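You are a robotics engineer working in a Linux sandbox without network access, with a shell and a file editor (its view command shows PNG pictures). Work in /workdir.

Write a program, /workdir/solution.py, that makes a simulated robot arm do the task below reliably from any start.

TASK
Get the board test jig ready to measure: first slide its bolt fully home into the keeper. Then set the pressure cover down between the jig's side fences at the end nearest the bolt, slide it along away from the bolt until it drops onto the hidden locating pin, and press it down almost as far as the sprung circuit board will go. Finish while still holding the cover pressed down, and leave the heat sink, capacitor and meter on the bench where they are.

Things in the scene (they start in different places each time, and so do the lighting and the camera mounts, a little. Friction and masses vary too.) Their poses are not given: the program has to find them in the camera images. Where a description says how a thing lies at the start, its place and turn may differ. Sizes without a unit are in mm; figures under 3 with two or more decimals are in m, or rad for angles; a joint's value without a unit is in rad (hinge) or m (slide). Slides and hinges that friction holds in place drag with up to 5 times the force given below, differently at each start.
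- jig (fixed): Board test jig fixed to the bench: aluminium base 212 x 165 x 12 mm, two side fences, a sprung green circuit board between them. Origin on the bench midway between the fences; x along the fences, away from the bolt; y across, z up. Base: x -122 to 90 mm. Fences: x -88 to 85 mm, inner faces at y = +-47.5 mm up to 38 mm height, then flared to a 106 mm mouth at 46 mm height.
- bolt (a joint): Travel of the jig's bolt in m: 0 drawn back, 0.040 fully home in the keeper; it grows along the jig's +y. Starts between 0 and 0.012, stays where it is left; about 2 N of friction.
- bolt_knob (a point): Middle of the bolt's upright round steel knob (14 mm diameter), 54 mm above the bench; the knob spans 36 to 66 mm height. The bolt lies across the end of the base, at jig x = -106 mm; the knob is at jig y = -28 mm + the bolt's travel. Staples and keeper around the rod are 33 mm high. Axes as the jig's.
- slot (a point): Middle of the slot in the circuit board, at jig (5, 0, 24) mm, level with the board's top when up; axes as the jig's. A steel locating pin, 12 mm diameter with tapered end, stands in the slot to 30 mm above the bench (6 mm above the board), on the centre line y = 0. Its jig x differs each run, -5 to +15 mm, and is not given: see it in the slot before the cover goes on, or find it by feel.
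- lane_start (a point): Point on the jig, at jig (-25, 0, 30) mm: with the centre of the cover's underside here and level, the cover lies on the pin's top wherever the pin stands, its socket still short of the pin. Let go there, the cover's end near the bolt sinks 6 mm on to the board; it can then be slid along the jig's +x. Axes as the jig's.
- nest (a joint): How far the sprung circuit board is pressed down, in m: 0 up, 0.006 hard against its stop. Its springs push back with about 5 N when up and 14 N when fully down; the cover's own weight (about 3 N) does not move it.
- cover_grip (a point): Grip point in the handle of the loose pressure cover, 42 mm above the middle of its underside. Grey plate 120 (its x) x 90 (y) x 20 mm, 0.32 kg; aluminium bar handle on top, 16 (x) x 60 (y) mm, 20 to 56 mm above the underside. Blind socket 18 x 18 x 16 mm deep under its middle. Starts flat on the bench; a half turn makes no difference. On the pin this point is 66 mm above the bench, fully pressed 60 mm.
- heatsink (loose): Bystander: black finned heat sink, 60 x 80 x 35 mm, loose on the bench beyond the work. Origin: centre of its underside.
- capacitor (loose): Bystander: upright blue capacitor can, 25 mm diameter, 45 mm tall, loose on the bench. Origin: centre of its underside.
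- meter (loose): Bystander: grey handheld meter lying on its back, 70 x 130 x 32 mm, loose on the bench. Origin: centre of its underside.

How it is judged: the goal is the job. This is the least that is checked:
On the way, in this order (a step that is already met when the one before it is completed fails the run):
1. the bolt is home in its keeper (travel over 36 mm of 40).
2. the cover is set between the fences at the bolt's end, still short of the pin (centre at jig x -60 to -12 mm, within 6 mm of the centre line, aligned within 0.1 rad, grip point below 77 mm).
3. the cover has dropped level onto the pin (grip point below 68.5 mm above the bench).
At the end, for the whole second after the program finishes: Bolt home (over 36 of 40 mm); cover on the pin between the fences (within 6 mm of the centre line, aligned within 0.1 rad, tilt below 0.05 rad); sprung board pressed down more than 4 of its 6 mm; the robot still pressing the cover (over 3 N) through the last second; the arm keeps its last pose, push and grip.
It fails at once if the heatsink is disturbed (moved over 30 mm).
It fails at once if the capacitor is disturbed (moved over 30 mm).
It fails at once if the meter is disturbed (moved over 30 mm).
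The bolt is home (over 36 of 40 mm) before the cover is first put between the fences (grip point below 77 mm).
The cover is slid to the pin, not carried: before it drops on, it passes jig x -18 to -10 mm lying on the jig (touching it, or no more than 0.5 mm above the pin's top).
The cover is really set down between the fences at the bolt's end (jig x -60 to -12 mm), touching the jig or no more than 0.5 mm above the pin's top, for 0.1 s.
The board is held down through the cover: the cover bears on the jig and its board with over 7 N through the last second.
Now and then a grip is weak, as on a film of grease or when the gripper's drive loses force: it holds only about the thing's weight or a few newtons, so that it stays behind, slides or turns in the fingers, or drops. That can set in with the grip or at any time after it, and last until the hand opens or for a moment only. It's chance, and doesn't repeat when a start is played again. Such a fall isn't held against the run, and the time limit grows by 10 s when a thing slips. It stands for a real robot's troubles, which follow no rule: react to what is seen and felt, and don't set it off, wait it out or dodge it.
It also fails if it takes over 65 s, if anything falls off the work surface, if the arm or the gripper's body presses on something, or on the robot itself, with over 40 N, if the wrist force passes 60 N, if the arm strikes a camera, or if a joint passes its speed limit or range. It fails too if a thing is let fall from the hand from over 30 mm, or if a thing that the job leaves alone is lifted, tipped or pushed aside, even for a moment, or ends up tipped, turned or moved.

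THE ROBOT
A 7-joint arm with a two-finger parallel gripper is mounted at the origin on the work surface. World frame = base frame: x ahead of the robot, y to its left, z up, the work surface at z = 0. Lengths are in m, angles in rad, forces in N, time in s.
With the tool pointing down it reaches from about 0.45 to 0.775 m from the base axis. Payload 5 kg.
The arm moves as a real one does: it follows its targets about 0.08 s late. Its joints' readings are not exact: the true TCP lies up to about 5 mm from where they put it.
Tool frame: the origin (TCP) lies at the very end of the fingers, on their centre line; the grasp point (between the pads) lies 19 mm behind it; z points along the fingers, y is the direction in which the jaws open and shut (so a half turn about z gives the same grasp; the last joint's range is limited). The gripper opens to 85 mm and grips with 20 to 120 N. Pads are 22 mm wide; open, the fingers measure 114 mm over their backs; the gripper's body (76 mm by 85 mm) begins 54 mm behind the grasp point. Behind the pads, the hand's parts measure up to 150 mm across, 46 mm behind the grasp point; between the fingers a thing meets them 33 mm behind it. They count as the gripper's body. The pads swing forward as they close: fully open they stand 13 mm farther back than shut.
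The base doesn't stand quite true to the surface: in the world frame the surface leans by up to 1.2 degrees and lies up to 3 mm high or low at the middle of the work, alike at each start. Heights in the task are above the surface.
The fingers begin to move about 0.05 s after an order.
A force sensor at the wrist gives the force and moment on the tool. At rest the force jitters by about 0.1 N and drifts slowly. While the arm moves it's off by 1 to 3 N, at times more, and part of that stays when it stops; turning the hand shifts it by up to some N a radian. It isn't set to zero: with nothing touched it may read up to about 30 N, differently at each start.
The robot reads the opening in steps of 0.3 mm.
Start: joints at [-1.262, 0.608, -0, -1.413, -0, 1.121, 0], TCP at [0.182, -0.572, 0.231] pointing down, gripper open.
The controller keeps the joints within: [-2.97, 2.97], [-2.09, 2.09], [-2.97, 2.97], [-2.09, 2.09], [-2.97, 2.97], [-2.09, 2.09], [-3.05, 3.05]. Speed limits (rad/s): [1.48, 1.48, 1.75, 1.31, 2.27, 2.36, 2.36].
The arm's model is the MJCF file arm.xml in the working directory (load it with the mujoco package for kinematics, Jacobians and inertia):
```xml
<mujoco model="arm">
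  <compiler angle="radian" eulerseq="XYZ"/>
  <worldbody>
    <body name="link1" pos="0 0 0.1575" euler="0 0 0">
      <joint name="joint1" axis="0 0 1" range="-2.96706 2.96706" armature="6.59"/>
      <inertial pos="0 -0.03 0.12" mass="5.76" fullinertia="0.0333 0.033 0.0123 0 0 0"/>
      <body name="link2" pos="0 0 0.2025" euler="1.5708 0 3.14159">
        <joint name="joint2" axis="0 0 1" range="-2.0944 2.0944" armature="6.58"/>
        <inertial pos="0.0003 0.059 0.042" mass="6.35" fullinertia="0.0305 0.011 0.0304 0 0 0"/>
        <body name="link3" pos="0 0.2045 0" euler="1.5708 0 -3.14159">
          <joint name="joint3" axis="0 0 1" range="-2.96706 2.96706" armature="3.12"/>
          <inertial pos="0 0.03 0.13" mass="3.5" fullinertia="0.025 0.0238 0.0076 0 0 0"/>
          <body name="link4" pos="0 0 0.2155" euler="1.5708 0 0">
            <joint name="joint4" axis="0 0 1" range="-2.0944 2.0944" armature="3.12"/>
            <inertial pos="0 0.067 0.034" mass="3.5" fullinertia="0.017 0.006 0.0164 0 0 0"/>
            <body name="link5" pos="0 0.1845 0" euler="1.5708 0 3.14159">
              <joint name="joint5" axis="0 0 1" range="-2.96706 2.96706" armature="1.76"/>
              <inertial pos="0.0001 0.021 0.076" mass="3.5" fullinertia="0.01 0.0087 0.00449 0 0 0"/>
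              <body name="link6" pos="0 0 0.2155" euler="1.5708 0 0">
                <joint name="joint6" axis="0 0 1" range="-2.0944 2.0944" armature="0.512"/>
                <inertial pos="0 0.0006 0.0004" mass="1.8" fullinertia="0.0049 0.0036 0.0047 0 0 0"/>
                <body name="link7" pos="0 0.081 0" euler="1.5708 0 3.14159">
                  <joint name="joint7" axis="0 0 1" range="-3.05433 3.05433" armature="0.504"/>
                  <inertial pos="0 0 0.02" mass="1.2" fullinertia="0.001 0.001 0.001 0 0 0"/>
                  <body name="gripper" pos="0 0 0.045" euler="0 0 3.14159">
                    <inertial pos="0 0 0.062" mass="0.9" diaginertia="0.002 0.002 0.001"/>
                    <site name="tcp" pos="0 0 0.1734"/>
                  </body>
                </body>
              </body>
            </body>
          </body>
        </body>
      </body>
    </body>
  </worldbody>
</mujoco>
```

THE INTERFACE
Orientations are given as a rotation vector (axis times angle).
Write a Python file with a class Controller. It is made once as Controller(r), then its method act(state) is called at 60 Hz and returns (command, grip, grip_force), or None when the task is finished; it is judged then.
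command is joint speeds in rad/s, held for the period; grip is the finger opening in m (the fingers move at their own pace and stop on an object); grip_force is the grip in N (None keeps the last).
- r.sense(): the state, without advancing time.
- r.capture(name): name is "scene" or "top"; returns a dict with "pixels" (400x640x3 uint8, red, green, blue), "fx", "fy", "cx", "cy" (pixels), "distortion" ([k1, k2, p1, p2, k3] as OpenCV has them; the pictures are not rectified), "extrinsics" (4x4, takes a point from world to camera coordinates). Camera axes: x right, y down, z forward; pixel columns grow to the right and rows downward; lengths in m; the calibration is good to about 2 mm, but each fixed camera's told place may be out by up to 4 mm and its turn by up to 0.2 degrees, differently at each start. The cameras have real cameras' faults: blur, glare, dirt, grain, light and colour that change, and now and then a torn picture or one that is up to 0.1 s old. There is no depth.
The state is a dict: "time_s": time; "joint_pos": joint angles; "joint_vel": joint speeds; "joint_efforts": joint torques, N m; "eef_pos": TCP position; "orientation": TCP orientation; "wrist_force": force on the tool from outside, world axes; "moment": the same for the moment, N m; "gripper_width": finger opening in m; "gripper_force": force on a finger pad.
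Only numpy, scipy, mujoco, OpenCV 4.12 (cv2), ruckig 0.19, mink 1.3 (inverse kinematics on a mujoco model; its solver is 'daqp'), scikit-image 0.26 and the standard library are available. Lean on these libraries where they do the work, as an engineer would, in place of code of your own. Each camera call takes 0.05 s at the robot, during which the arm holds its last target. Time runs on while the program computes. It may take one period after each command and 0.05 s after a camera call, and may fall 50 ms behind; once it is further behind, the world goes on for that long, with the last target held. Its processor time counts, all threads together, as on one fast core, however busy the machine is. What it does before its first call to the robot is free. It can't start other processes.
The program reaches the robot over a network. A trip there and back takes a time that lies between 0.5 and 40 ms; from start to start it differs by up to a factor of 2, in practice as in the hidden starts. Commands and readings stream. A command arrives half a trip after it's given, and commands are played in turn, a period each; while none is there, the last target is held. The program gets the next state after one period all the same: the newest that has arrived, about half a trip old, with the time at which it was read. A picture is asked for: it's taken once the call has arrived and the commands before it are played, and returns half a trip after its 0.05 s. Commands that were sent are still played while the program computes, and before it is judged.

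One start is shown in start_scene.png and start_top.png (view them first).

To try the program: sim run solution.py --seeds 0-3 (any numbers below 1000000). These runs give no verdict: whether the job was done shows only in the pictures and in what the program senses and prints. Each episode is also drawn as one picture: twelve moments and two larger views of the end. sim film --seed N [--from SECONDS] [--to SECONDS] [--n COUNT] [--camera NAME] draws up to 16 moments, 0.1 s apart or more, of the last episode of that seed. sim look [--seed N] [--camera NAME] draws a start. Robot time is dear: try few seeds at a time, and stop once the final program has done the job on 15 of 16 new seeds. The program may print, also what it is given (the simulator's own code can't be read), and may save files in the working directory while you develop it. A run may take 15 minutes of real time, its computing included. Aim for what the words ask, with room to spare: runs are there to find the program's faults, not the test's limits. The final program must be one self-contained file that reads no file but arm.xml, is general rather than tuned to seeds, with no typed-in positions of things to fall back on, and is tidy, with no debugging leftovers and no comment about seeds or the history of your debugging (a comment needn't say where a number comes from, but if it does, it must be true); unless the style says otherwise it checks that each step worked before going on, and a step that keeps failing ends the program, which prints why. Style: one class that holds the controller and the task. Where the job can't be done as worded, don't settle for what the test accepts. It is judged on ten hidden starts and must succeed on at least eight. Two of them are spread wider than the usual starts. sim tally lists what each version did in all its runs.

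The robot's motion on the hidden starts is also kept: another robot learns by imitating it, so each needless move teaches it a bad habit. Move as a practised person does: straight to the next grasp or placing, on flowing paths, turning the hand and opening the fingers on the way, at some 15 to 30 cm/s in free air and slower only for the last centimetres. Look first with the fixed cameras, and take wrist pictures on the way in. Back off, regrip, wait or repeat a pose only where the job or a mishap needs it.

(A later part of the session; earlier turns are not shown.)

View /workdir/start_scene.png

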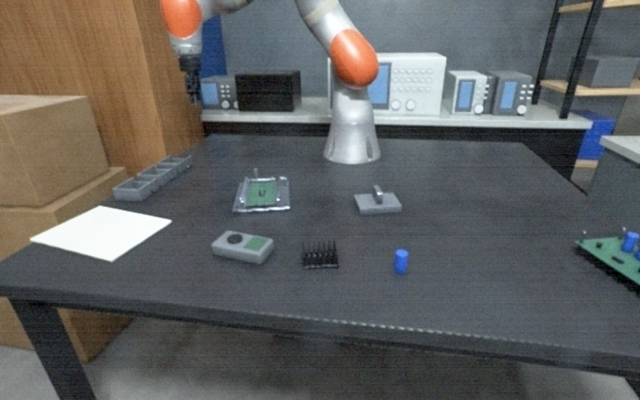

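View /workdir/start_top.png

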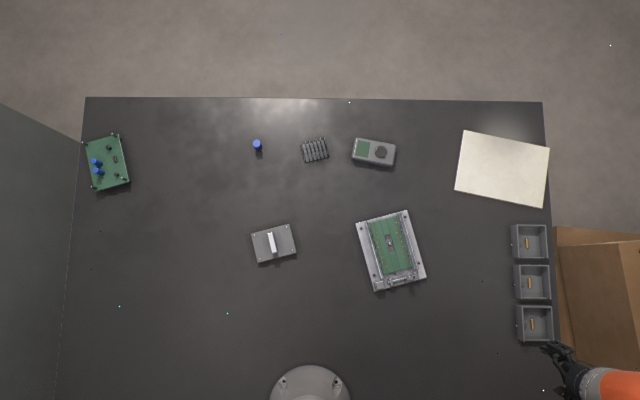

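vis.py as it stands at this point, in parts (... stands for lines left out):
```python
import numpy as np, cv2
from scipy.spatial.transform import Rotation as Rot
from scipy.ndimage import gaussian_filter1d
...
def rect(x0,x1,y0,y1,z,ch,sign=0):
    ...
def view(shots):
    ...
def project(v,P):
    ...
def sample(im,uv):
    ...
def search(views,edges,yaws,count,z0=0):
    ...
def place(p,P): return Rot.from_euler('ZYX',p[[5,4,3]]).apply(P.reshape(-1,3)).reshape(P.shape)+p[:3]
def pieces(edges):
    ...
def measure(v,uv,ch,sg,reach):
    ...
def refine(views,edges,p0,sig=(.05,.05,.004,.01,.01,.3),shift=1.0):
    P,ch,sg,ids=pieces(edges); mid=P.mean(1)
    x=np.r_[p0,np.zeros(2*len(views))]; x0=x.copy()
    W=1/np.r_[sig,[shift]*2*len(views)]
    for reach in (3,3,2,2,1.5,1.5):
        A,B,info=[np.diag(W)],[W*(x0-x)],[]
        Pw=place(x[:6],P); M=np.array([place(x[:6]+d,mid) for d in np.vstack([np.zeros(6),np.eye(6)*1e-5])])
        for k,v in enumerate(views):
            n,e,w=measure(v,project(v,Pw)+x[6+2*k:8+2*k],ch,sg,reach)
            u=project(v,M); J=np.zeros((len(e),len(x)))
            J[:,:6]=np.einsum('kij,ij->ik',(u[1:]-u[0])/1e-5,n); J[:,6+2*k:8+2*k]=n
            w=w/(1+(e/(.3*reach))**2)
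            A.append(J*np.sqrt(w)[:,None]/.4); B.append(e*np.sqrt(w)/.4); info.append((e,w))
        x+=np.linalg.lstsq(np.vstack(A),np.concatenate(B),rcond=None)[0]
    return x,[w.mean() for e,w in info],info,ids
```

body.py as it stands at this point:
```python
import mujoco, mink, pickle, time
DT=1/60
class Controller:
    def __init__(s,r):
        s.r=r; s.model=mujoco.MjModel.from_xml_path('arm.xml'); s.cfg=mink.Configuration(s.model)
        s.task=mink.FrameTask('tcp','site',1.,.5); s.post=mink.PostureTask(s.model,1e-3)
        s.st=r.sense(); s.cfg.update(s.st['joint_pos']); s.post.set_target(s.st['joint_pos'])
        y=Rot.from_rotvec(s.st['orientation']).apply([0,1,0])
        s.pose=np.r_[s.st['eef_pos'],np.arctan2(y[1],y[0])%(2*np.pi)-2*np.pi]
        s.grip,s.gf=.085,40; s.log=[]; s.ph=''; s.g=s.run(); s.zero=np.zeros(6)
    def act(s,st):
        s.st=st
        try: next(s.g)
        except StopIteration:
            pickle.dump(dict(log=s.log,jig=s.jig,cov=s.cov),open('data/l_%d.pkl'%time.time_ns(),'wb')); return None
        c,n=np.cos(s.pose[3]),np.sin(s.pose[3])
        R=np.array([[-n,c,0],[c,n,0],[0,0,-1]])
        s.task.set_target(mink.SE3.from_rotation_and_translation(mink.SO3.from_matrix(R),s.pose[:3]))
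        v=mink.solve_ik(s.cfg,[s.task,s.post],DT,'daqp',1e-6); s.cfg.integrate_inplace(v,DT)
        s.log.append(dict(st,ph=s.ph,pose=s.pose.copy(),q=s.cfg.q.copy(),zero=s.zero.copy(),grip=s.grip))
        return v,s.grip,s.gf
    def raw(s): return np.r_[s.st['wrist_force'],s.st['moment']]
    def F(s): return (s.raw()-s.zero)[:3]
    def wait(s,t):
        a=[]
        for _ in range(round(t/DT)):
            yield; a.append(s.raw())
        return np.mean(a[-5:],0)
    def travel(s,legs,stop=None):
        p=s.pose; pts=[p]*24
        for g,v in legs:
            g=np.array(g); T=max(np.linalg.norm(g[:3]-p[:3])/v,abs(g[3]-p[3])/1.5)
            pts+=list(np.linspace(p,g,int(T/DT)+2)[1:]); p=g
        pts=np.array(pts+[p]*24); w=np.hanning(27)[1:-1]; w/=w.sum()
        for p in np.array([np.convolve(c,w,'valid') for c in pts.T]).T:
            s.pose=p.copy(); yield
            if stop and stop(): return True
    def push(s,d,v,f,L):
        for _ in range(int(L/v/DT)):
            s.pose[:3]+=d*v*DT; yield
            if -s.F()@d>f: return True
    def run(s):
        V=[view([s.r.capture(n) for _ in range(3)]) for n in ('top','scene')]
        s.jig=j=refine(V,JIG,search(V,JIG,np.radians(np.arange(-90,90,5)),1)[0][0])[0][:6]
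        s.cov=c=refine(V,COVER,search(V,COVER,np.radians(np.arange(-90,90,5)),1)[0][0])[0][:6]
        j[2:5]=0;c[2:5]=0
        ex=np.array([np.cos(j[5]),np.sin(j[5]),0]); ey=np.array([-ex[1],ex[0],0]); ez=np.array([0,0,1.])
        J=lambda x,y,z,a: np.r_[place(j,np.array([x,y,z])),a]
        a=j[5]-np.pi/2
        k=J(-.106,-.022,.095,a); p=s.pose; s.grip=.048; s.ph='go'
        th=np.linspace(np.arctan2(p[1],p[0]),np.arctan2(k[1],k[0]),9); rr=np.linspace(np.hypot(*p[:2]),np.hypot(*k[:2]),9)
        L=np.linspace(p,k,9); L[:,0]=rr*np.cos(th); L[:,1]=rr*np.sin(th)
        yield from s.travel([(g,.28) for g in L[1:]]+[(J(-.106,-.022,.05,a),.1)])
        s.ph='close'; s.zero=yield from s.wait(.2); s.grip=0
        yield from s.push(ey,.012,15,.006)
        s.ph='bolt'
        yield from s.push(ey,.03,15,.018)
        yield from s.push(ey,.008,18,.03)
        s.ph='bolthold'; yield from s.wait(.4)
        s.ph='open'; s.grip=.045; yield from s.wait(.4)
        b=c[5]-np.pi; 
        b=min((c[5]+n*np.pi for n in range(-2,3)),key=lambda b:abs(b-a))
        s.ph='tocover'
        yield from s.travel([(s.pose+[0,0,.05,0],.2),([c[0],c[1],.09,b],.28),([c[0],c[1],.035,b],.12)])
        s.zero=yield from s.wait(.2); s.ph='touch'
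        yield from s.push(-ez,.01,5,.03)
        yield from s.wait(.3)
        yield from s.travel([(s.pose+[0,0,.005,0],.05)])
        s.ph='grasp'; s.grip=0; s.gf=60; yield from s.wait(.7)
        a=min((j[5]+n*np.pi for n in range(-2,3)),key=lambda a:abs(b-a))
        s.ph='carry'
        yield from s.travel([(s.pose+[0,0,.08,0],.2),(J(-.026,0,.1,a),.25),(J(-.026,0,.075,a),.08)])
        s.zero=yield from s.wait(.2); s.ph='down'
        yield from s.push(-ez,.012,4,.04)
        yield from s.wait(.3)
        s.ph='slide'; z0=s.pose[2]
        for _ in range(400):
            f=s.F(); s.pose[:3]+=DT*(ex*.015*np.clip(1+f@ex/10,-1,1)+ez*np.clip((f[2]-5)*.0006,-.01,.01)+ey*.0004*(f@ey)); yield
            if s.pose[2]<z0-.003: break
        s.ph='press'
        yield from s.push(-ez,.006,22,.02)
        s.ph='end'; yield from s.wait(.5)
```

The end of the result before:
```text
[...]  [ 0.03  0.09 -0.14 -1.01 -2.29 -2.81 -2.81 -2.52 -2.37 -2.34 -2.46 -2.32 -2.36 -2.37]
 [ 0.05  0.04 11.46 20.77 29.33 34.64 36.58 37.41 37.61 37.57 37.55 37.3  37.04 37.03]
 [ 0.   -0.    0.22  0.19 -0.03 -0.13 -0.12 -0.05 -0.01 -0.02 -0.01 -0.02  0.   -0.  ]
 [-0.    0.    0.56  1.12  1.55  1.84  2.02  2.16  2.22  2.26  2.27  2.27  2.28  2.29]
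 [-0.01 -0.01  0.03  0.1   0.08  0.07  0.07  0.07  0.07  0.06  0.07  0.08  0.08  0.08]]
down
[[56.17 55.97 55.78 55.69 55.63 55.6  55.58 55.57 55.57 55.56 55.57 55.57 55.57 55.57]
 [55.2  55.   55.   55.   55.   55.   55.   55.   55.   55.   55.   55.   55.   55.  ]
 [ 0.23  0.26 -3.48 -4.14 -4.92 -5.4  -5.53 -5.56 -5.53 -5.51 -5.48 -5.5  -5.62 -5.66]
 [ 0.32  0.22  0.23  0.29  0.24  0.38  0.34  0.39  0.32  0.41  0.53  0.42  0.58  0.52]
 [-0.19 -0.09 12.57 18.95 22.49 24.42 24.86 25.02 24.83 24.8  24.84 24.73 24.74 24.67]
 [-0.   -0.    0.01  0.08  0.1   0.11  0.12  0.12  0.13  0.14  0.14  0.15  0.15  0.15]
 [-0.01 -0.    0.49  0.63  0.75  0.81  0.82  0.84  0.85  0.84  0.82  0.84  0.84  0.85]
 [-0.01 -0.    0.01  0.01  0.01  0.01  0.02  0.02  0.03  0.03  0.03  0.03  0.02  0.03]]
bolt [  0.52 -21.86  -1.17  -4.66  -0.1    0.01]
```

```bash
cd /workdir; cat > solution.py <<'E'
"""Board test jig: shoot the bolt, lay the cover in the lane, slide it onto the pin, press.

The two fixed cameras locate the jig and the cover; every contact is then made by feel.
A pose is (x, y, z, tilt about world x, tilt about world y, yaw).  The hand's yaw is the
direction in which its jaws open, and with no tilt it points straight down.
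"""
import itertools

import cv2
import mink
import mujoco
import numpy as np
from scipy.optimize import differential_evolution
from scipy.spatial.transform import Rotation

DT = 1 / 60
UP = np.array([0.0, 0.0, 1.0])

# Robot
JOINT_SPEEDS = 0.85 * np.array([1.48, 1.48, 1.75, 1.31, 2.27, 2.36, 2.36])
WRIST_RANGE = 2.85
HAND_DOWN = np.array([[0, 1, 0], [1, 0, 0], [0, 0, -1.0]])
SENSOR_TO_TCP = 0.2184
FREE_SPEED, TURN_SPEED = 0.28, 1.5
INNER_RADIUS = 0.5                              # paths bend round the base at this radius
BLEND = np.hanning(27)[1:-1] / 13               # rounds the corners of a path
YIELD_GAIN = np.array([1e-3, 1e-3, 3e-4])       # m/s per N, along the jig's axes
GRIP_FORCE = 60.0

# Jig and cover, in their own frames
KNOB_X, KNOB_BACK, KNOB_HOME, KNOB_WIDTH = -0.106, -0.028, 0.012, 0.014
KNOB_TCP_Z, CLEAR_Z = 0.052, 0.105
LANE_X, LANE_END_X, PIN_TOP, FENCE_TOP = -0.027, 0.028, 0.030, 0.046
HANDLE_WIDTH, HANDLE_TCP_Z = 0.016, 0.027
CARRY_Z = 0.088                                 # the cover's underside, well over the knob
SLIDE_FORCE = 5.0
PRESS_DEPTH, PRESS_FORCE, STOP_FORCE = 0.0054, 12.5, 16.0

# Outlines: x range, y range and height in mm, then 0 for an edge in brightness,
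# +1 for green inside and -1 for green outside.
JIG_OUTLINE = ((-122, 90, -82.5, 82.5, 12, 0), (-80, 80, -46, 46, 24, 1), (-22, 32, -10, 10, 24, -1))
COVER_OUTLINE = ((-60, 60, -45, 45, 20, 0), (-8, 8, -30, 30, 56, 0))
CELL = 0.003
GRID_X, GRID_Y = np.arange(0.15, 0.99, CELL), np.arange(-0.66, 0.66, CELL)
ON_BENCH = (0.05, 0.05, 0.003, 0.01, 0.01, 0.3)  # how far a fit may stray from its first guess
ANYHOW = (0.05, 0.05, 0.03, 0.3, 0.3, 0.3)


class Controller:
    """Each step of the task is a generator that yields once per control period.

    A step that finds something amiss raises RuntimeError with the reason.
    """

    def __init__(self, r):
        cv2.setNumThreads(1)
        model = mujoco.MjModel.from_xml_path("arm.xml")
        self.arm = mink.Configuration(model)
        self.hand_task = mink.FrameTask("tcp", "site", position_cost=1.0, orientation_cost=0.5)
        self.elbow_task = mink.PostureTask(model, cost=[0, 0, 0.01, 0, 0, 0, 0])
        self.elbow_task.set_target(np.zeros(7))
        speeds = {f"joint{i + 1}": v for i, v in enumerate(JOINT_SPEEDS)}
        self.limits = [mink.ConfigurationLimit(model, min_distance_from_limits=0.02),
                       mink.VelocityLimit(model, speeds)]

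        self.r = r
        self.state = r.sense()
        self.arm.update(self.state["joint_pos"])
        tcp = self.state["eef_pos"]
        jaws = Rotation.from_rotvec(self.state["orientation"]).apply([0, 1, 0])
        self.pose = np.r_[tcp, 0, 0, self.hand_yaws(tcp, np.arctan2(jaws[1], jaws[0]))[0]]
        self.last_pose = self.pose.copy()
        self.rate = np.zeros(6)
        self.opening = self.state["gripper_width"]
        self.tare = self.reading()
        self.jig = self.cover = None
        self.offset = np.zeros(3)       # where the arm feels things minus where the cameras see them
        self.steps = self.task()

    def act(self, state):
        self.state = state
        try:
            next(self.steps)
        except StopIteration:
            return None
        except RuntimeError as reason:
            print(f"Giving up: {reason}")
            return None
        self.rate = (self.pose - self.last_pose) / DT
        self.last_pose = self.pose.copy()
        turn = mink.SO3.from_matrix(self.rotation(self.pose).as_matrix() @ HAND_DOWN)
        self.hand_task.set_target(mink.SE3.from_rotation_and_translation(turn, self.pose[:3]))
        speeds = mink.solve_ik(self.arm, [self.hand_task, self.elbow_task], DT, "daqp",
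                               damping=1e-6, limits=self.limits)
        self.arm.integrate_inplace(speeds, DT)
        return speeds, self.opening, GRIP_FORCE

    # ------------------------------------------------------------------ the task

    def task(self):
        self.survey()
        yield from self.attempt("bolt", self.shoot_bolt, self.leave_knob, tries=3)
        yield from self.attempt("cover", self.fit_cover, self.find_cover_again, tries=4)
        print("Done: bolt home, cover on the pin and held pressed down.")

    def attempt(self, name, step, recover, tries):
        for left in reversed(range(tries)):
            try:
                return (yield from step())
            except RuntimeError as reason:
                print(f"{self.state['time_s']:.1f} s, {name}: {reason}")
            yield from self.halt()
            if left:
                yield from recover()
        raise RuntimeError(f"the {name} step failed {tries} times")

    def shoot_bolt(self):
        """Take the knob with the jaws along the bolt and push until the stop is felt."""
        seen = self.on_jig(KNOB_X, KNOB_BACK + 0.006, KNOB_TCP_Z)
        yaw = self.hand_yaws(seen, self.jig[5] + np.pi / 2)[0]
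        if self.opening < 0.06:
            seen = self.on_jig(KNOB_X, self.knob_y, KNOB_TCP_Z)
        self.opening = 0.05
        above = np.r_[seen[:2], seen[2] + CLEAR_Z - KNOB_TCP_Z, 0, 0, yaw]
        self.knob_y = self.in_jig(seen)[1]
        yield from self.travel(self.across(self.pose, above) + [(np.r_[seen, 0, 0, yaw], 0.13)])
        yield from self.close_on(KNOB_WIDTH, "knob", drift=(0, 0.015, 0))

        drag = []
        while True:
            self.knob_y = self.in_jig(self.state["eef_pos"])[1]
            gap = self.state["gripper_width"] - KNOB_WIDTH
            if abs(gap) > 0.004:
                self.knob_y -= max(gap, 0) / 2
                raise RuntimeError("the knob slipped in the fingers")
            to_go = KNOB_HOME - self.knob_y
            push = -self.force()[1]
            if to_go < -0.014:
                raise RuntimeError("no stop was felt")
            if push > (np.median(drag) + 7 if len(drag) > 8 else 20):
                break
            drag.append(push)
            speed = np.interp(to_go, [0.008, 0.018], [0.018, 0.05])
            yield from self.comply((0, min(speed, 0.02 + 0.004 * len(drag)), 0), (0, None, 0))
        self.stop_pushing(self.jig_axes()[1])
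        if to_go > 0.011:
            raise RuntimeError(f"the bolt stuck {to_go * 1e3:.0f} mm short of home")
        self.offset = -to_go * self.jig_axes()[1]
        yield from self.open_to(0.044)

    def leave_knob(self):
        yield from self.open_to(0.05)
        yield from self.travel([(self.at_height(CLEAR_Z), 0.15)], guarded=False)

    def fit_cover(self):
        lane_yaw = yield from self.pick_cover()
        yield from self.carry_cover(lane_yaw)
        yield from self.set_down()
        yield from self.slide_to_pin()
        yield from self.press()

    def pick_cover(self):
        """Grip the handle; return the hand's yaw for the lane that makes the least turning."""
        grasp = self.place(self.cover, np.array([0, 0, HANDLE_TCP_Z])) + self.offset
        normal = self.rotation(self.cover).apply(UP)
        choices = itertools.product(self.hand_yaws(grasp, self.cover[5]),
                                    self.hand_yaws(self.jig, self.jig[5]))
        yaw, lane_yaw = min(choices, key=lambda c: abs(c[0] - self.pose[5]) + 1.1 * abs(c[1] - c[0]))
        near, above, at = (np.r_[grasp + h * normal, self.cover[3:5], yaw] for h in (0.005, 0.072, 0))
        self.opening = 0.044
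        start = self.at_height(max(self.pose[2], CLEAR_Z))
        yield from self.travel([(start, 0.2)] + self.across(start, above) + [(near, 0.17), (at, 0.035)])
        yield from self.close_on(HANDLE_WIDTH, "handle")
        self.hang = self.state["eef_pos"][2] - self.cover[2]    # TCP above the cover's underside
        return lane_yaw

    def carry_cover(self, yaw):
        lifted = self.at_height(max(CARRY_Z + self.hang, self.pose[2] + 0.06))
        above, mouth, entry = (np.r_[self.on_jig(LANE_X, 0, z + self.hang), 0, 0, yaw]
                               for z in (CARRY_Z, FENCE_TOP + 0.009, FENCE_TOP + 0.006))
        legs = [(lifted, 0.2)] + self.across(lifted, above) + [(mouth, 0.11), (entry, 0.02)]
        yield from self.travel(legs, holding=True, run_on=True)

    def set_down(self):
        """Lower the cover onto the pin's top, stepping aside from whatever else it meets."""
        touching, on_pin, aside, aside_for = False, 0, np.zeros(2), 0
        for _ in self.periods(8.0, "the cover would not go between the fences"):
            self.check_hold()
            height = self.in_jig(self.state["eef_pos"])[2] - self.hang - PIN_TOP
            if height < -0.014:
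                raise RuntimeError("the cover met nothing in the lane")
            force = self.force()
            if force[2] > 2.5 and not touching:
                self.stop_pushing(UP)
            touching = force[2] > (1.0 if touching else 2.5)
            if force[2] > 2.0:
                x, y = self.contact_point()
                on_pin = on_pin + 1 if abs(y) < 0.022 and x > -0.03 else 0
                if not on_pin:
                    aside = (0.012, 0) if x < -0.03 and abs(y) < 0.036 else (0, -0.012 * np.sign(y))
                    aside_for = 7
            if on_pin >= 10:
                return
            sideways = aside if aside_for > 0 and not on_pin else (0, 0)
            aside_for -= 1
            if touching:
                yield from self.comply((*sideways, 0), (None, 0, SLIDE_FORCE))
            else:
                on_pin = 0
                if np.linalg.norm(force) < 1.2:
                    self.follow_drift()
                speed = np.interp(height, [0.004, 0.008], [0.01, 0.02])
                yield from self.comply((*sideways, -speed), (None, 0, None))

    def slide_to_pin(self):
        """Slide with a light downward push until the pin's top gives way to the socket."""
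        if self.grip_is_weak():
            yield from self.regrip(PIN_TOP)
        levels, unloaded = [], 0
        for tick in self.periods(5.0, "the cover would not slide"):
            self.check_hold()
            force = self.force()
            x, _, z = self.in_jig(self.state["eef_pos"])
            if x > LANE_END_X:
                raise RuntimeError("the cover slid past the pin")
            levels.append(z)
            unloaded = unloaded + 1 if force[2] < 1.5 and tick > 15 else 0
            against_pin = -force[0] > 4 + force[2]
            if unloaded >= 2 or against_pin:
                break
            yield from self.comply((min(0.022, 0.003 * (tick + 1)), 0, 0), (None, 0, SLIDE_FORCE))
        if against_pin:
            self.stop_pushing(self.jig_axes()[0])
        self.pin_level = np.median(levels[-20:])

    def press(self):
        """Lower the cover over the pin and press the board to just short of its stop."""
        board_level, regripped = self.pin_level, False
        for _ in self.periods(9.0, "the board would not go down"):
            self.check_hold()
            load = self.force()[2]
            z = self.in_jig(self.state["eef_pos"])[2]
            if load < 3.5:
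                board_level = z
            askew = load > 7 and self.pin_level - board_level < 0.004 and board_level - z > 0.001
            if not regripped and (askew or self.grip_is_weak()):
                yield from self.regrip(PIN_TOP - 0.006)
                board_level, regripped = self.in_jig(self.state["eef_pos"])[2], True
                continue
            depth = board_level - self.in_jig(self.pose[:3])[2]
            if load > STOP_FORCE or (depth > PRESS_DEPTH and load > PRESS_FORCE):
                break
            yield from self.comply((0, 0, -np.interp(load, [7, 11], [0.011, 0.004])), (0, 0, None))

        loads = []
        for _ in self.periods(3.0, "the push on the cover would not hold steady"):
            self.check_hold()
            loads.append(self.force()[2])
            if len(loads) >= 15 and PRESS_FORCE - 0.5 < min(loads[-15:]) and max(loads[-15:]) < STOP_FORCE - 1:
                break
            want = np.clip(loads[-1], PRESS_FORCE + 0.3, PRESS_FORCE + 1.3)
            speed = np.clip(0.002 * (loads[-1] - want), -0.004, 0.002)
            yield from self.comply((0, 0, speed), (0, 0, None))
        if board_level - self.in_jig(self.state["eef_pos"])[2] < 0.004:
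            raise RuntimeError("the cover rests on something hard, not on the sprung board")

    def regrip(self, underside):
        """Let the cover settle on the jig and take its handle afresh."""
        print(f"{self.state['time_s']:.1f} s, cover: the grip is weak or askew, taking it afresh")
        yield from self.open_to(0.034)
        height = min(self.pose[2], self.on_jig(0, 0, underside + self.hang)[2])
        yield from self.travel([(self.at_height(height), 0.05)], guarded=False)
        yield from self.close_on(HANDLE_WIDTH, "handle")

    def find_cover_again(self):
        """Put the cover down if it is still held, move out of the cameras' way and look."""
        if self.state["gripper_force"] > 1 and self.state["gripper_width"] > HANDLE_WIDTH - 0.004:
            while self.force()[2] < 2.5 and self.pose[2] > self.jig[2] + 0.015:
                yield from self.comply((0, 0, -0.018), (0, 0, None))
            self.stop_pushing(UP)
        yield from self.open_to(0.044)
        x, y = self.pose[:2]
        bearing = np.arctan2(y, x)
        swing = np.copysign(0.55, bearing)
        lifted = self.at_height(max(self.pose[2], 0.15))
        aside = np.r_[0.55 * np.cos(bearing + swing), 0.55 * np.sin(bearing + swing), 0.18,
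                      0, 0, self.pose[5] + swing]
        yield from self.travel([(lifted, 0.2)] + self.across(lifted, aside), guarded=False)
        self.locate_fallen_cover(np.array([x, y]))

    # ------------------------------------------------------------------ moving and feeling

    def travel(self, legs, guarded=True, holding=False, run_on=False):
        """Follow (pose, speed) legs with rounded corners; with run_on, do not stop at the end."""
        path = [self.pose.copy()] * (len(BLEND) - 1)
        poses, times = [self.pose.copy()], [0.0]
        for goal, speed in legs:
            step = goal - poses[-1]
            times.append(times[-1] + max(np.linalg.norm(step[:3]) / speed,
                                         np.linalg.norm(step[3:]) / TURN_SPEED, 1e-6))
            poses.append(goal)
        tail = (len(BLEND) - 1) * DT
        if run_on:
            poses.append(poses[-1] + step * tail / (times[-1] - times[-2]))
            times.append(times[-1] + tail)
        ticks = np.arange(DT, times[-1] + (-tail / 2 if run_on else tail), DT)
        path += list(np.column_stack([np.interp(ticks, times, c) for c in np.transpose(poses)]))
        if run_on:
            path += [path[-1] + (path[-1] - path[-2]) * i for i in range(1, len(BLEND) // 2)]
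        for i in range(2, len(path) - len(BLEND) + 1):
            self.pose = BLEND @ path[i:i + len(BLEND)]
            yield
            if holding:
                self.check_hold()
            if guarded:
                if i > 12 and np.linalg.norm(self.force()) > 11:
                    self.pose[:3] = self.state["eef_pos"]
                    self.rate[:] = 0
                    raise RuntimeError("the hand bumped into something")
                self.follow_drift()

    @staticmethod
    def across(start, goal):
        """Legs of a straight move that bends round the robot's base where it must."""
        poses = np.linspace(start, goal, 13)
        radii = np.hypot(poses[:, 0], poses[:, 1])
        inner = np.linspace(min(radii[0], INNER_RADIUS), min(radii[-1], INNER_RADIUS), 13)
        poses[:, :2] *= np.maximum(1, inner / radii)[:, None]
        return [(pose, FREE_SPEED) for pose in poses[1:]]

    def halt(self):
        rate = self.rate.copy()
        if np.abs(rate[:3]).max() > 0.03:
            for share in np.linspace(1, 0, 12)[1:]:
                self.pose += rate * share * DT
                yield

    def comply(self, velocity, forces):
        """One period's move along the jig's axes, yielding to hold the forces that aren't None."""
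        error = np.array([0 if want is None else f - want for f, want in zip(self.force(), forces)])
        error[:2] -= np.clip(error[:2], -0.6, 0.6)
        velocity = velocity + np.clip(YIELD_GAIN * error, -0.02, 0.02)
        self.pose[:3] += velocity @ self.jig_axes() * DT
        yield

    def stop_pushing(self, axis):
        """Take back the distance by which the target has run ahead of the arm."""
        self.pose[:3] += axis * (axis @ (self.state["eef_pos"] - self.pose[:3]))

    def close_on(self, width, name, drift=(0, 0, 0)):
        """Shut the fingers, rising if their tips meet something, and check what they hold."""
        self.opening, widths = 0.0, []
        for tick in self.periods(1.5, f"the fingers would not shut on the {name}"):
            widths.append(self.state["gripper_width"])
            if tick > 10 and np.ptp(widths[-4:]) < 0.0005:
                break
            self.pose[2] += DT * np.clip(6e-4 * (self.force()[2] - 8), 0, 0.02)
            yield from self.comply(drift, (0, 0, None))
        if abs(widths[-1] - width) > 0.004:
            raise RuntimeError(f"the fingers shut to {widths[-1] * 1e3:.0f} mm, missing the {name}")

    def open_to(self, width):
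        """Open the fingers, returning as soon as they are well clear."""
        self.opening = width
        for _ in self.periods(1.5, "the fingers would not open"):
            yield
            if self.state["gripper_width"] > min(width - 0.004, 0.022):
                return

    def check_hold(self):
        if abs(self.state["gripper_width"] - HANDLE_WIDTH) > 0.007:
            raise RuntimeError("the cover slipped out of the grip")

    def grip_is_weak(self):
        return self.state["gripper_force"] < 0.3 * GRIP_FORCE

    @staticmethod
    def periods(seconds, failure):
        yield from range(round(seconds / DT))
        raise RuntimeError(failure)

    def reading(self):
        return np.r_[self.state["wrist_force"], self.state["moment"]]

    def follow_drift(self):
        self.tare += (self.reading() - self.tare) * DT / 0.15

    def force(self):
        """Contact force on the hand and what it carries, along the jig's axes."""
        return self.jig_axes() @ (self.reading() - self.tare)[:3]

    def contact_point(self):
        """Where the cover's underside is borne, from its middle along the jig's x and y."""
        force, moment = (self.reading() - self.tare).reshape(2, 3) @ self.jig_axes().T
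        arm = SENSOR_TO_TCP + self.hang
        return -(moment[1] + arm * force[0]) / force[2], (moment[0] - arm * force[1]) / force[2]

    # ------------------------------------------------------------------ geometry

    @staticmethod
    def rotation(pose):
        return (Rotation.from_rotvec(pose[..., [3, 4, 5]] * [1, 1, 0])
                * Rotation.from_rotvec(pose[..., [3, 4, 5]] * [0, 0, 1]))

    def place(self, pose, points):
        return points @ self.rotation(pose).as_matrix().T + pose[:3]

    def jig_axes(self):
        c, s = np.cos(self.jig[5]), np.sin(self.jig[5])
        return np.array([[c, s, 0], [-s, c, 0], UP])

    def on_jig(self, x, y, z):
        return self.jig[:3] + self.offset + np.array([x, y, z]) @ self.jig_axes()

    def in_jig(self, point):
        return self.jig_axes() @ (point - self.jig[:3] - self.offset)

    def at_height(self, z):
        return np.r_[self.pose[:2], z, self.pose[3:]]

    @staticmethod
    def hand_yaws(point, direction):
        """The yaws that put the jaws along a direction there, least turned wrist first."""
        middle = np.arctan2(point[1], point[0]) - np.pi / 2
        turns = (direction - middle) % np.pi - np.array([0, np.pi])
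        return [middle + turn for turn in sorted(turns, key=abs) if abs(turn) < WRIST_RANGE]

    # ------------------------------------------------------------------ seeing

    def survey(self):
        """Find the jig and the cover on the bench."""
        for _ in range(4):
            views = self.look()
            found = []
            for outline, span in ((JIG_OUTLINE, 180), (COVER_OUTLINE, 90)):
                yaws = np.radians(np.arange(-span, span, 5))
                (guess, score), (_, rival) = self.search(views, outline, yaws, 0.0, 2)
                if score > max(0.3, 1.15 * rival):
                    found.append(self.fit(views, outline, guess, ON_BENCH) * [1, 1, 1, 0, 0, 1])
            if len(found) == 2:
                self.jig, self.cover = found
                return
        raise RuntimeError("the jig and the cover could not both be made out in the pictures")

    def locate_fallen_cover(self, near):
        """Find the cover near a point, flat on the bench or lying any way on the jig."""
        yaws = np.radians(np.arange(-90, 90, 5))
        for _ in range(3):
            views = self.look()
            guesses = self.search(views, COVER_OUTLINE, yaws, 0.0, 1, near)
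            for height in (0.015, 0.035):
                guesses += self.search(views[:1], COVER_OUTLINE, yaws, height, 2, near)
            pose, score = max((self.search_tilted(views, guess) for guess, _ in guesses), key=lambda f: f[1])
            if score > 0.45:
                self.cover = self.fit(views, COVER_OUTLINE, pose, ANYHOW)
                if self.cover[2] < 0.008 and np.hypot(*self.cover[3:5]) < 0.08:
                    flat = self.cover * [1, 1, 0, 0, 0, 1]
                    self.cover = self.fit(views, COVER_OUTLINE, flat, ON_BENCH) * [1, 1, 1, 0, 0, 1]
                return
        raise RuntimeError("the cover could not be found lying handle up")

    def look(self):
        """Both cameras' views, each the median of three pictures against grain and tearing."""
        views = []
        for name in ("top", "scene"):
            shots = [self.r.capture(name) for _ in range(3)]
            a, b, c = (shot["pixels"] for shot in shots)
            median = np.maximum(np.minimum(a, b), np.minimum(np.maximum(a, b), c))
            red, green, blue = cv2.split(median.astype(np.float32))
            views.append(dict(shots[0], bright=cv2.GaussianBlur((red + green + blue) / 3, (0, 0), 0.6),
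                              green=cv2.GaussianBlur(green - (red + blue) / 2, (0, 0), 0.8)))
        return views

    @staticmethod
    def project(view, points):
        world_to_camera = np.asarray(view["extrinsics"])
        p = points @ world_to_camera[:3, :3].T + world_to_camera[:3, 3]
        x, y = p[..., 0] / p[..., 2], p[..., 1] / p[..., 2]
        k1, k2, p1, p2, k3 = view["distortion"]
        r2 = x * x + y * y
        radial = 1 + r2 * (k1 + r2 * (k2 + r2 * k3))
        u = x * radial + 2 * p1 * x * y + p2 * (r2 + 2 * x * x)
        v = y * radial + 2 * p2 * x * y + p1 * (r2 + 2 * y * y)
        return np.stack([u * view["fx"] + view["cx"], v * view["fy"] + view["cy"]], axis=-1)

    @staticmethod
    def sample(image, pixels):
        rows = pixels.astype(np.float32).reshape(-1, pixels.shape[-2], 2)
        values = cv2.remap(image, rows, None, cv2.INTER_LINEAR, borderMode=cv2.BORDER_REPLICATE)
        return values.reshape(pixels.shape[:-1] + image.shape[2:])

    @staticmethod
    def pieces(outline, length):
        """Cut an outline's edges, anticlockwise, into short pieces: starts, ends and kinds."""
        starts, ends, kinds = [], [], []
        for x0, x1, y0, y1, z, kind in outline:
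            corners = np.array([(x0, y0, z), (x1, y0, z), (x1, y1, z), (x0, y1, z)]) / 1e3
            for a, b in zip(corners, np.roll(corners, -1, axis=0)):
                size = np.linalg.norm(b - a)
                margin = (b - a) * 0.004 / size
                cuts = np.linspace(a + margin, b - margin, int(np.clip(round(size / length), 1, 8)) + 1)
                starts += list(cuts[:-1])
                ends += list(cuts[1:])
                kinds += [kind] * (len(cuts) - 1)
        return np.array(starts), np.array(ends), np.array(kinds)

    @staticmethod
    def edge_field(image, signed):
        """Gradient direction as a complex number of size up to 1; angle doubled if unsigned."""
        image = cv2.GaussianBlur(image, (0, 0), 0.8)
        gradient = cv2.Sobel(image, -1, 1, 0) + 1j * cv2.Sobel(image, -1, 0, 1)
        size = np.abs(gradient)
        softened = size ** 2 + (3 * np.median(size[::4, ::4]) + 2) ** 2
        return gradient / np.sqrt(softened) if signed else gradient ** 2 / softened

    def search(self, views, outline, yaws, height, count, near=None):
        """The best (pose, score) pairs of a level outline over a grid of places and yaws."""
        starts, ends, kinds = self.pieces(outline, 0.012)
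        x, y = np.meshgrid(GRID_X, GRID_Y)
        fields = {}
        for z, signed in set(zip(starts[:, 2], kinds != 0)):
            plane = np.dstack([x, y, np.full_like(x, z + height)]).astype(np.float32)
            fields[z, signed] = np.mean(
                [self.edge_field(self.sample(v["green" if signed else "bright"], self.project(v, plane)), signed)
                 for v in views], axis=0).astype(np.complex64)
        pad = 52
        x, y = x[pad:-pad, pad:-pad], y[pad:-pad, pad:-pad]
        best, best_yaw = np.full(x.shape, -1, np.float32), np.zeros(x.shape)
        middles = (starts + ends)[:, :2] @ [0.5, 0.5j]
        inward = 1j * np.sign(ends - starts)[:, :2] @ [1, 1j]
        for yaw in yaws:
            turn = np.exp(1j * yaw)
            total, responses = np.zeros_like(best), {}
            for middle, normal, z, kind in zip(middles * turn / CELL, inward * turn, starts[:, 2], kinds):
                key = z, kind * normal if kind else normal ** 2
                if key not in responses:
                    responses[key] = (fields[z, kind != 0] * np.complex64(np.conj(key[1]))).real.copy()
                row, column = pad + round(middle.imag), pad + round(middle.real)
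                total += responses[key][row:row + x.shape[0], column:column + x.shape[1]]
            best_yaw[total > best] = yaw
            np.maximum(best, total, out=best)
        if near is not None:
            best[np.hypot(x - near[0], y - near[1]) > 0.22] = -1
        found = []
        for _ in range(count):
            at = np.unravel_index(best.argmax(), best.shape)
            found.append((np.array([x[at], y[at], height, 0, 0, best_yaw[at]]), best[at] / len(kinds)))
            best[np.hypot(x - x[at], y - y[at]) < 0.035] = -1
        return found

    def search_tilted(self, views, guess):
        """The best (pose, score) of the cover round a guess, at any height and tilt."""
        starts, ends, _ = self.pieces(COVER_OUTLINE, 0.015)
        fields = [self.edge_field(view["bright"], False) for view in views]
        fields = [np.dstack([field.real, field.imag]).astype(np.float32) for field in fields]

        def misfit(poses):
            turns = self.rotation(poses.T).as_matrix().transpose(0, 2, 1)
            a, b = (points @ turns + poses.T[:, None, :3] for points in (starts, ends))
            score = 0
            for view, field in zip(views, fields):
                pa, pb = self.project(view, a), self.project(view, b)
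                normal = 1j * (pb - pa) @ [1, 1j]
                seen = self.sample(field, (pa + pb) / 2) @ [1, 1j]
                score += (seen * np.conj(normal / np.abs(normal)) ** 2).real.mean(axis=1)
            return -score / len(views)

        spread = np.array([0.018, 0.018, 0, 0.5, 0.5, 0.2])
        bounds = np.column_stack([guess - spread, guess + spread])
        bounds[2] = -0.008, 0.06
        result = differential_evolution(misfit, bounds, x0=guess, popsize=30, maxiter=50, tol=0, polish=False,
                                        mutation=(0.4, 0.9), vectorized=True, updating="deferred", seed=0)
        return result.x, -result.fun

    def find_edges(self, view, pixels, kinds, reach):
        """For each projected piece: its normal, the edge's distance along it, and a weight."""
        along = pixels[:, -1] - pixels[:, 0]
        normals = np.column_stack([along[:, 1], -along[:, 0]]) / np.linalg.norm(along, axis=1)[:, None]
        offsets = np.arange(-reach - 0.5, reach + 0.51, 0.25)
        strips = pixels[:, :, None] + normals[:, None, None] * offsets[:, None]
        bright, green = (self.sample(view[name], strips).mean(axis=1) for name in ("bright", "green"))
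        slope = np.where(kinds[:, None] == 0, np.abs(bright[:, 4:] - bright[:, :-4]),
                         kinds[:, None] * (green[:, 4:] - green[:, :-4]))
        before, here, after, offsets = slope[:, :-2], slope[:, 1:-1], slope[:, 2:], offsets[3:-3]
        peaks = np.where((here >= before) & (here > after), np.maximum(here, 0), 0)
        at = np.arange(len(kinds)), (peaks * np.exp(-(offsets / reach) ** 2)).argmax(axis=1)
        between = 0.125 * (after - before)[at] / np.maximum((2 * here - before - after)[at], 1e-6)
        return normals, offsets[at[1]] + np.clip(between, -0.25, 0.25), peaks[at] ** 2 / (peaks[at] ** 2 + 16)

    def fit(self, views, outline, guess, freedom):
        """Pull an outline onto the edges in both views, each of which may be a pixel or so out."""
        starts, ends, kinds = self.pieces(outline, 0.035)
        points = np.linspace(starts, ends, 8, axis=1)
        prior = np.r_[guess, np.zeros(2 * len(views))]
        stiffness = 1 / np.r_[freedom, np.ones(2 * len(views))]
        estimate = prior.copy()
        for reach in (3, 3, 2, 2, 1.5, 1.5):
            rows, errors = [np.diag(stiffness)], [stiffness * (prior - estimate)]
            nudged = np.array([self.place(estimate[:6] + nudge, (starts + ends) / 2)
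                               for nudge in 1e-5 * np.eye(7, 6, -1)])
            for i, view in enumerate(views):
                shift = slice(6 + 2 * i, 8 + 2 * i)
                pixels = self.project(view, self.place(estimate[:6], points)) + estimate[shift]
                normals, error, weight = self.find_edges(view, pixels, kinds, reach)
                moved = self.project(view, nudged)
                jacobian = np.zeros((len(error), len(estimate)))
                jacobian[:, :6] = np.einsum("kij,ij->ik", (moved[1:] - moved[0]) / 1e-5, normals)
                jacobian[:, shift] = normals
                weight = np.sqrt(weight / (1 + (error / (0.3 * reach)) ** 2)) / 0.4
                rows.append(jacobian * weight[:, None])
                errors.append(error * weight)
            estimate += np.linalg.lstsq(np.vstack(rows), np.concatenate(errors), rcond=None)[0]
        return estimate[:6]
E
cat > devtail.py <<'E'

import pickle, time
Base=Controller
class Controller(Base):
    def __init__(s,r):
        s.log=[]; s.shots=[]; super().__init__(r)
    def look(s):
        v=super().look(); s.shots.append(v); return v
    def phase(s):
        g=s.steps; n=[]
        while g is not None and hasattr(g,'gi_code'):
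            n.append(g.gi_code.co_name); g=g.gi_yieldfrom
        n=[x for x in n if x not in('task','attempt','fit_cover','comply')]
        return '/'.join(x[:9] for x in n)
    def act(s,st):
        out=super().act(st)
        s.log.append(dict(st,ph=s.phase(),pose=s.pose.copy(),zero=s.tare.copy(),cmd=None if out is None else out[0]))
        if out is None or len(s.log)%600==0:
            if not hasattr(s,'fn'): s.fn='data/l_%d.pkl'%time.time_ns()
            pickle.dump(dict(log=s.log,jig=s.jig,cov=s.cover,offset=s.offset,hang=getattr(s,'hang',0),pin=getattr(s,'pin_level',0),shots=s.shots if out is None else None),open(s.fn,'wb'))
            if out is None: print(s.fn)
        return out
E
cat > t2.py <<'E'
import pickle,glob,time,numpy as np,solution as S
np.set_printoptions(precision=4,suppress=True,linewidth=170)
class R:
    def __init__(s,d): s.d=d; s.i=0
    def sense(s): return s.d['state']
    def capture(s,n): s.i+=1; return s.d[n][s.i%3]
old=pickle.load(open('R.pkl','rb'))
for f,o in zip(sorted(glob.glob('data/c_*')),old):
    c=S.Controller(R(pickle.load(open(f,'rb')))); t=time.time(); c.survey(); t1=time.time(); cv=c.cover.copy()
    c.locate_fallen_cover(cv[:2]); print(c.jig-o[0][:6],cv-o[1][:6],c.cover-cv,'%.2f %.2f'%(t1-t,time.time()-t1))
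E
python t2.py
```

```text
[ 0.      0.0004 -0.0011  0.0098 -0.011  -0.0002] [-0.0002  0.0001 -0.0008  0.0046 -0.0077 -0.0009] [-0.     -0.      0.      0.      0.      0.0015] 0.22 0.79
[ 0.0037  0.0016 -0.0001 -0.0021 -0.0005  0.0005] [ 0.     -0.0003  0.0007 -0.006  -0.0098  0.0004] [ 0.0005  0.0075  0.0003 -0.      0.      0.0044] 0.23 0.83
[-0.0002 -0.0001 -0.0003  0.0006 -0.0246 -0.    ] [-0.0001 -0.0001  0.0002  0.0083 -0.0098 -0.0002] [-0.0002 -0.0003  0.0002  0.      0.      0.0001] 0.22 0.82
[ 0.0001 -0.0003 -0.0002 -0.0006 -0.024  -0.0003] [ 0.0001  0.      0.0004  0.0054 -0.012   0.0044] [ 0.      0.      0.      0.      0.     -0.0013] 0.22 0.79
[-0.0002 -0.0001 -0.0003  0.0074 -0.0117  0.0004] [-0.      0.0001  0.0002  0.0059  0.0083  0.0027] [0.     0.     0.     0.     0.     0.0003] 0.22 0.77
[-0.0003  0.0002 -0.0002 -0.0008 -0.012   0.0009] [-0.0001  0.0001 -0.0002 -0.0021 -0.0124 -0.0002] [ 0.     0.     0.     0.     0.    -0.001] 0.21 0.78
[-0.     -0.0001 -0.0002  0.0084  0.0062 -0.0002] [ 0.0001  0.      0.0003 -0.0027 -0.003  -0.0003] [-0.      0.0001 -0.0001  0.      0.     -0.0003] 0.21 0.80
[ 0.0006 -0.0007  0.0003  0.001  -0.0175  0.0004] [-0.0001  0.      0.0001  0.0116  0.0006 -0.0013] [0.     0.     0.     0.     0.     0.0002] 0.22 0.82
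[-0.0007 -0.0001 -0.0027 -0.0146 -0.0075 -0.0001] [ 0.0001  0.0001  0.0002 -0.0046 -0.0079  0.0004] [-0.0009 -0.0011  0.002   0.     -0.     -0.0047] 0.22 0.78
[ 0.      0.0002 -0.0003 -0.0037 -0.0166 -0.0005] [-0.0002 -0.0001 -0.0003  0.0064 -0.0113 -0.0029] [ 0.      0.     -0.      0.      0.     -0.0002] 0.22 0.81
[ 0.0001 -0.     -0.      0.0023 -0.0256 -0.0004] [ 0.0001  0.0001  0.0001  0.0084 -0.0053  0.0006] [-0.     -0.0001  0.      0.      0.      0.0009] 0.22 0.78
[-0.0004 -0.     -0.0005  0.0059 -0.0128  0.0003] [ 0.0001  0.0001  0.0002 -0.0098 -0.0078 -0.0014] [ 0.     -0.      0.0001  0.      0.      0.0004] 0.23 0.76
[ 0.0002 -0.0003  0.0001  0.0014  0.0163  0.0014] [ 0.      0.0003  0.0007  0.0046 -0.0107 -0.0032] [-0.      0.0002  0.      0.      0.     -0.0003] 0.19 0.73
[-0.0002 -0.0001 -0.0004  0.0127 -0.0182 -0.0003] [-0.0002 -0.      0.0002 -0.0063 -0.0102 -0.0012] [ 0.0002 -0.0001  0.0001  0.      0.      0.0003] 0.19 0.75
```

```bash
cd /workdir; cat > ed.py <<'E'
import re
s=open('solution.py').read()
a=s.index('    def survey(self):'); b=s.index('    def look(self):')
s=s[:a]+'''    def survey(self):
        """Find the jig, bring the cameras into agreement on it, then find the cover."""
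        for _ in range(4):
            views = self.look()
            guess = self.search_bench(views, JIG_OUTLINE, 180)
            if guess is None:
                continue
            shifts = [self.best_shift(view, JIG_OUTLINE, guess) for view in views]
            jig, shifts = self.fit(views, JIG_OUTLINE, guess, ON_BENCH, shifts)
            for view, shift in zip(views, shifts):
                view["shift"] = shift
            guess = self.search_bench(views, COVER_OUTLINE, 90)
            if guess is not None:
                self.jig, self.shifts = jig * LEVEL, shifts
                self.cover = self.fit(views, COVER_OUTLINE, guess, ON_BENCH)[0] * LEVEL
                return
        raise RuntimeError("the jig and the cover could not both be made out in the pictures")

    def search_bench(self, views, outline, half_span):
        """Rough pose of an outline on the bench, or None if no place stands out."""
        yaws = np.radians(np.arange(-half_span, half_span, 5))
        (guess, score), (_, rival) = self.search(views, outline, yaws, 0.0, 2)
        return guess if score > max(0.3, 1.15 * rival) else None

    def locate_fallen_cover(self, near):
        """Find the cover near a point, flat on the bench or lying any way on the jig."""
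        yaws = np.radians(np.arange(-90, 90, 5))
        for _ in range(3):
            views = self.look()
            guesses = self.search(views, COVER_OUTLINE, yaws, 0.0, 1, near)
            for height in (0.015, 0.035):
                guesses += self.search(views[:1], COVER_OUTLINE, yaws, height, 2, near)
            pose, score = max((self.search_tilted(views, guess) for guess, _ in guesses), key=lambda f: f[1])
            if score > 0.45:
                self.cover, _ = self.fit(views, COVER_OUTLINE, pose, ANYHOW)
                if self.cover[2] < 0.008 and np.hypot(*self.cover[3:5]) < 0.08:
                    self.cover = self.fit(views, COVER_OUTLINE, self.cover * LEVEL, ON_BENCH)[0] * LEVEL
                return
        raise RuntimeError("the cover could not be found lying handle up")

'''+s[b:]
s=s.replace('''        for name in ("top", "scene"):
            shots''','''        for name, shift in zip(("top", "scene"), self.shifts):
            shots''')
s=s.replace('''views.append(dict(shots[0], bright=cv2''','''views.append(dict(shots[0], shift=shift,
                              bright=cv2''')
s=s.replace('''v * view["fy"] + view["cy"]], axis=-1)''','''v * view["fy"] + view["cy"]], axis=-1) + view["shift"]''')
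s=s.replace('''        self.jig = self.cover = None
''','''        self.jig = self.cover = None
        self.shifts = np.zeros((2, 2))  # pixels by which each camera is out
''')
s=s.replace('''ON_BENCH = (''','''LEVEL = np.array([1, 1, 1, 0, 0, 1])
ON_BENCH = (''')
s=s.replace('''    def find_edges(self''','''    def best_shift(self, view, outline, pose):
        """The shift in pixels, up to 5, that best lays a projected outline on a view's edges."""
        starts, ends, kinds = self.pieces(outline, 0.012)
        a, b = (self.project(view, self.place(pose, points)) for points in (starts, ends))
        inward = -1j * np.exp(1j * np.angle((b - a) @ [1, 1j]))
        shifts = np.array(list(itertools.product(np.arange(-5, 5.1, 0.5), repeat=2)))
        pixels = (a + b) / 2 + shifts[:, None]
        bright, green = (self.sample_field(self.edge_field(view[name], name == "green"), pixels)
                         for name in ("bright", "green"))
        match = np.where(kinds == 0, bright * np.conj(inward ** 2), green * np.conj(kinds * inward))
        return shifts[(match.real.mean(axis=1) - 0.002 * (shifts ** 2).sum(axis=1)).argmax()]

    def find_edges(self''')
s=s.replace('''    @staticmethod
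    def pieces(''','''    def sample_field(self, field, pixels):
        return self.sample(field.view(np.float32).reshape(*field.shape, 2), pixels) @ [1, 1j]

    @staticmethod
    def pieces(''')
s=s.replace('''        return gradient / np.sqrt(softened) if signed else gradient ** 2 / softened''','''        return (gradient / np.sqrt(softened) if signed else gradient ** 2 / softened).astype(np.complex64)''')
s=s.replace("axis=0).astype(np.complex64)","axis=0)")
s=s.replace('''        fields = [np.dstack([field.real, field.imag]).astype(np.float32) for field in fields]
''','')
s=s.replace("self.sample(field, (pa + pb) / 2) @ [1, 1j]","self.sample_field(field, (pa + pb) / 2)")
s=s.replace("def fit(self, views, outline, guess, freedom):","def fit(self, views, outline, guess, freedom, shifts=None):")
s=s.replace('''Pull an outline onto the edges in both views, each of which may be a pixel or so out.''','''Pull an outline onto the edges in both views; return its pose and each view's shift.''')
s=s.replace("        estimate = prior.copy()\n","        estimate = prior.copy() if shifts is None else np.r_[guess, np.ravel(shifts)]\n")
s=s.replace("        return estimate[:6]\n","        return estimate[:6], estimate[6:].reshape(-1, 2)\n")
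open('solution.py','w').write(s)
E
python ed.py; sed -i 's/print(c.jig-o\[0\]\[:6\],cv-o\[1\]\[:6\]/print(c.shifts.ravel().round(1),c.jig[2].round(4),cv[2].round(4),(c.jig-o[0][:6])[:2],(cv-o[1][:6])[:2]/' t2.py; python t2.py
cat > sm.py <<'E'
import pickle,glob,sys,numpy as np
from scipy.spatial.transform import Rotation as Rot
np.set_printoptions(precision=1,suppress=True,linewidth=190)
fs=sorted(glob.glob('data/l_*'))
for i in range(len(fs)-int(sys.argv[1]),len(fs)):
    d=pickle.load(open(fs[i],'rb')); L=d['log']; j=d['jig']; g=lambda k:np.array([l[k] for l in L]); ph=g('ph'); t=g('time_s')
    R=Rot.from_euler('z',j[5]).inv(); P=R.apply(g('eef_pos')-j[:3]-d['offset'])*1e3; F=R.apply(g('wrist_force')-g('zero')[:,:3]); gf=g('gripper_force')
    def pk(n):
        m=np.array([n in p for p in ph]); return np.linalg.norm(F[m],axis=1).max() if m.any() else -1
    s='%d %s T%.1f jig%s cov%s off%.1f hang%.1f'%(i,fs[i][-10:-4],t[-1],j[:3]*1e3,d['cov'][:3]*1e3,R.apply(d['offset'])[1]*1e3,d['hang']*1e3)
    s+=' | pk bolt%.0f pick%.0f down%.0f slide%.0f press%.0f'%tuple(pk(n) for n in('shoot','pick','set_down','slide','press'))
    k=np.where(ph=='press')[0]
    if len(k):
        fr=k[F[k,2]<3.5]; b=P[fr[-1],2] if len(fr) else np.nan
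        s+=' | pinerr%.1f drop%.1f depth%.1f F%s xy%s'%((d['pin']-d['hang'])*1e3-30,d['pin']*1e3-b,b-P[-1,2],F[-1],P[-1,:2])
    m=np.array([p.startswith(('carry','set_','slide','press')) for p in ph])
    if m.any(): s+=' gf%.0f'%gf[m].min()
    print(s)
E
cat > go.sh <<'E'
cat solution.py devtail.py > dev.py; sim run dev.py --seeds $1 | grep -v -e drawn -e printed
E
sh go.sh 0-3; python sm.py 4
```

```text
[-0.1  0.7 -0.5 -0.7] 0.0047 0.0027 [-0.0001  0.0004] [0.0019 0.0008] [0.001  0.0003 0.0031 0.     0.     0.0001] 0.20 0.75
[-1.2  1.6 -0.8  1.2] -0.0023 0.0002 [0.0046 0.0017] [ 0.0037 -0.0016] [ 0.0001 -0.      0.0003  0.      0.      0.0001] 0.20 0.75
[0.4 0.3 0.4 1.2] -0.0021 0.0014 [-0.0003 -0.0006] [0.0002 0.0001] [ 0.0003 -0.0006  0.002   0.      0.     -0.0002] 0.22 0.74
[-0.6  0.4 -0.7  0.4] -0.0013 0.0 [-0.0004 -0.0019] [0.0005 0.0001] [ 0.0001  0.      0.0002  0.      0.     -0.    ] 0.21 0.73
[ 0.5  1.7 -0.2 -0.4] 0.0001 0.0002 [ 0.     -0.0002] [0.0046 0.0019] [ 0.0004  0.0003  0.0015  0.      0.     -0.0003] 0.21 0.74
[-0.   0.5  0.2  0.6] -0.0007 0.0015 [-0.0002  0.0001] [0.0009 0.0002] [0.0003 0.     0.0023 0.     0.     0.0033] 0.22 0.75
[ 0.1 -0.   0.   0.4] 0.0001 -0.001 [-0.0001 -0.    ] [-0.0004  0.0005] [-0.0001  0.     -0.0003  0.      0.     -0.0002] 0.22 0.77
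[ 0.4  1.7 -0.   0.4] -0.0005 0.001 [-0.0001 -0.0002] [0.0036 0.0012] [0.0002 0.0001 0.0013 0.     0.     0.0003] 0.22 0.76
[ 0.2  1.7 -0.3  1.1] -0.0023 0.0008 [0.004  0.0026] [0.0033 0.0016] [0.0003 0.0002 0.001  0.     0.     0.    ] 0.21 0.73
[0.3 0.2 0.4 0.2] 0.0011 0.0015 [0.     0.0001] [ 0.0001 -0.0003] [ 0.0005 -0.      0.0014  0.      0.      0.0001] 0.21 0.74
[-0.4  1.1 -0.1  0.4] -0.0002 0.0008 [ 0.     -0.0001] [0.002  0.0001] [0.0004 0.0003 0.0013 0.     0.     0.0004] 0.22 0.77
[0.7 1.1 0.4 0.7] -0.0004 0.0008 [-0.0003 -0.    ] [0.0028 0.0011] [0.0006 0.0002 0.0016 0.     0.     0.001 ] 0.19 0.75
[0.2 0.9 0.1 1.1] -0.0012 -0.0 [ 0.0048 -0.0018] [ 0.0025 -0.0021] [ 0.     -0.0006 -0.0008  0.      0.     -0.0037] 0.20 0.75
[ 0.1  0.9  0.1 -0.3] 0.0007 0.0 [-0.0002 -0.0001] [ 0.0026 -0.0003] [-0.0003  0.0001 -0.0001  0.      0.     -0.    ] 0.19 0.74
seed 0: ran (17.73 s, 0.19 s of it while the program computed)
  peaks (forces smoothed over 0.04 s; joint_speed as a share of its limit): {'wrist_N': 15.99, 'joint_speed': 0.69}
    Done: bolt home, cover on the pin and held pressed down.
    data/l_1799213578559819843.pkl
seed 1: ran (15.7 s, 0.19 s of it while the program computed)
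  peaks (forces smoothed over 0.04 s; joint_speed as a share of its limit): {'wrist_N': 12.78, 'joint_speed': 0.42}
    Done: bolt home, cover on the pin and held pressed down.
    data/l_1799213578290445399.pkl
seed 2: ran (17.81 s, 0.2 s of it while the program computed)
  peaks (forces smoothed over 0.04 s; joint_speed as a share of its limit): {'wrist_N': 11.15, 'joint_speed': 0.51}
    Done: bolt home, cover on the pin and held pressed down.
    data/l_1799213577311203217.pkl
seed 3: ran (14.99 s, 0.2 s of it while the program computed)
  peaks (forces smoothed over 0.04 s; joint_speed as a share of its limit): {'wrist_N': 13.29, 'joint_speed': 0.58}
    Done: bolt home, cover on the pin and held pressed down.
    data/l_1799213577209949953.pkl
4 run
2 949953 T13.7 jig[ 615.2 -124.6   -2. ] cov[444.5 192.2   1.4] off3.1 hang27.2 | pk bolt17 pick16 down21 slide6 press13 | pinerr3.9 drop5.8 depth5.3 F[-0.7  0.  12.9] xy[-4.1 -0.1] gf58
3 203217 T16.5 jig[661.9 193.8  -0.7] cov[ 491.8 -239.3    1.4] off1.4 hang27.1 | pk bolt15 pick10 down14 slide6 press13 | pinerr-1.1 drop5.6 depth5.3 F[-0.6 -0.6 13. ] xy[ 1.2 -0.1] gf58
4 445399 T14.4 jig[594.6 -74.   -2.4] cov[495.8 329.8   0.2] off-2.4 hang27.2 | pk bolt16 pick10 down18 slide5 press13 | pinerr3.5 drop5.7 depth5.3 F[-0.7  0.7 12.8] xy[-6.2 -4.3] gf58
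5 819843 T16.4 jig[499.5 200.3   4.7] cov[631.1 -80.7   2.8] off2.2 hang27.1 | pk bolt21 pick9 down17 slide6 press13 | pinerr-2.5 drop5.5 depth5.5 F[-0.5 -0.7 13.2] xy[7.4 2.5] gf59
```

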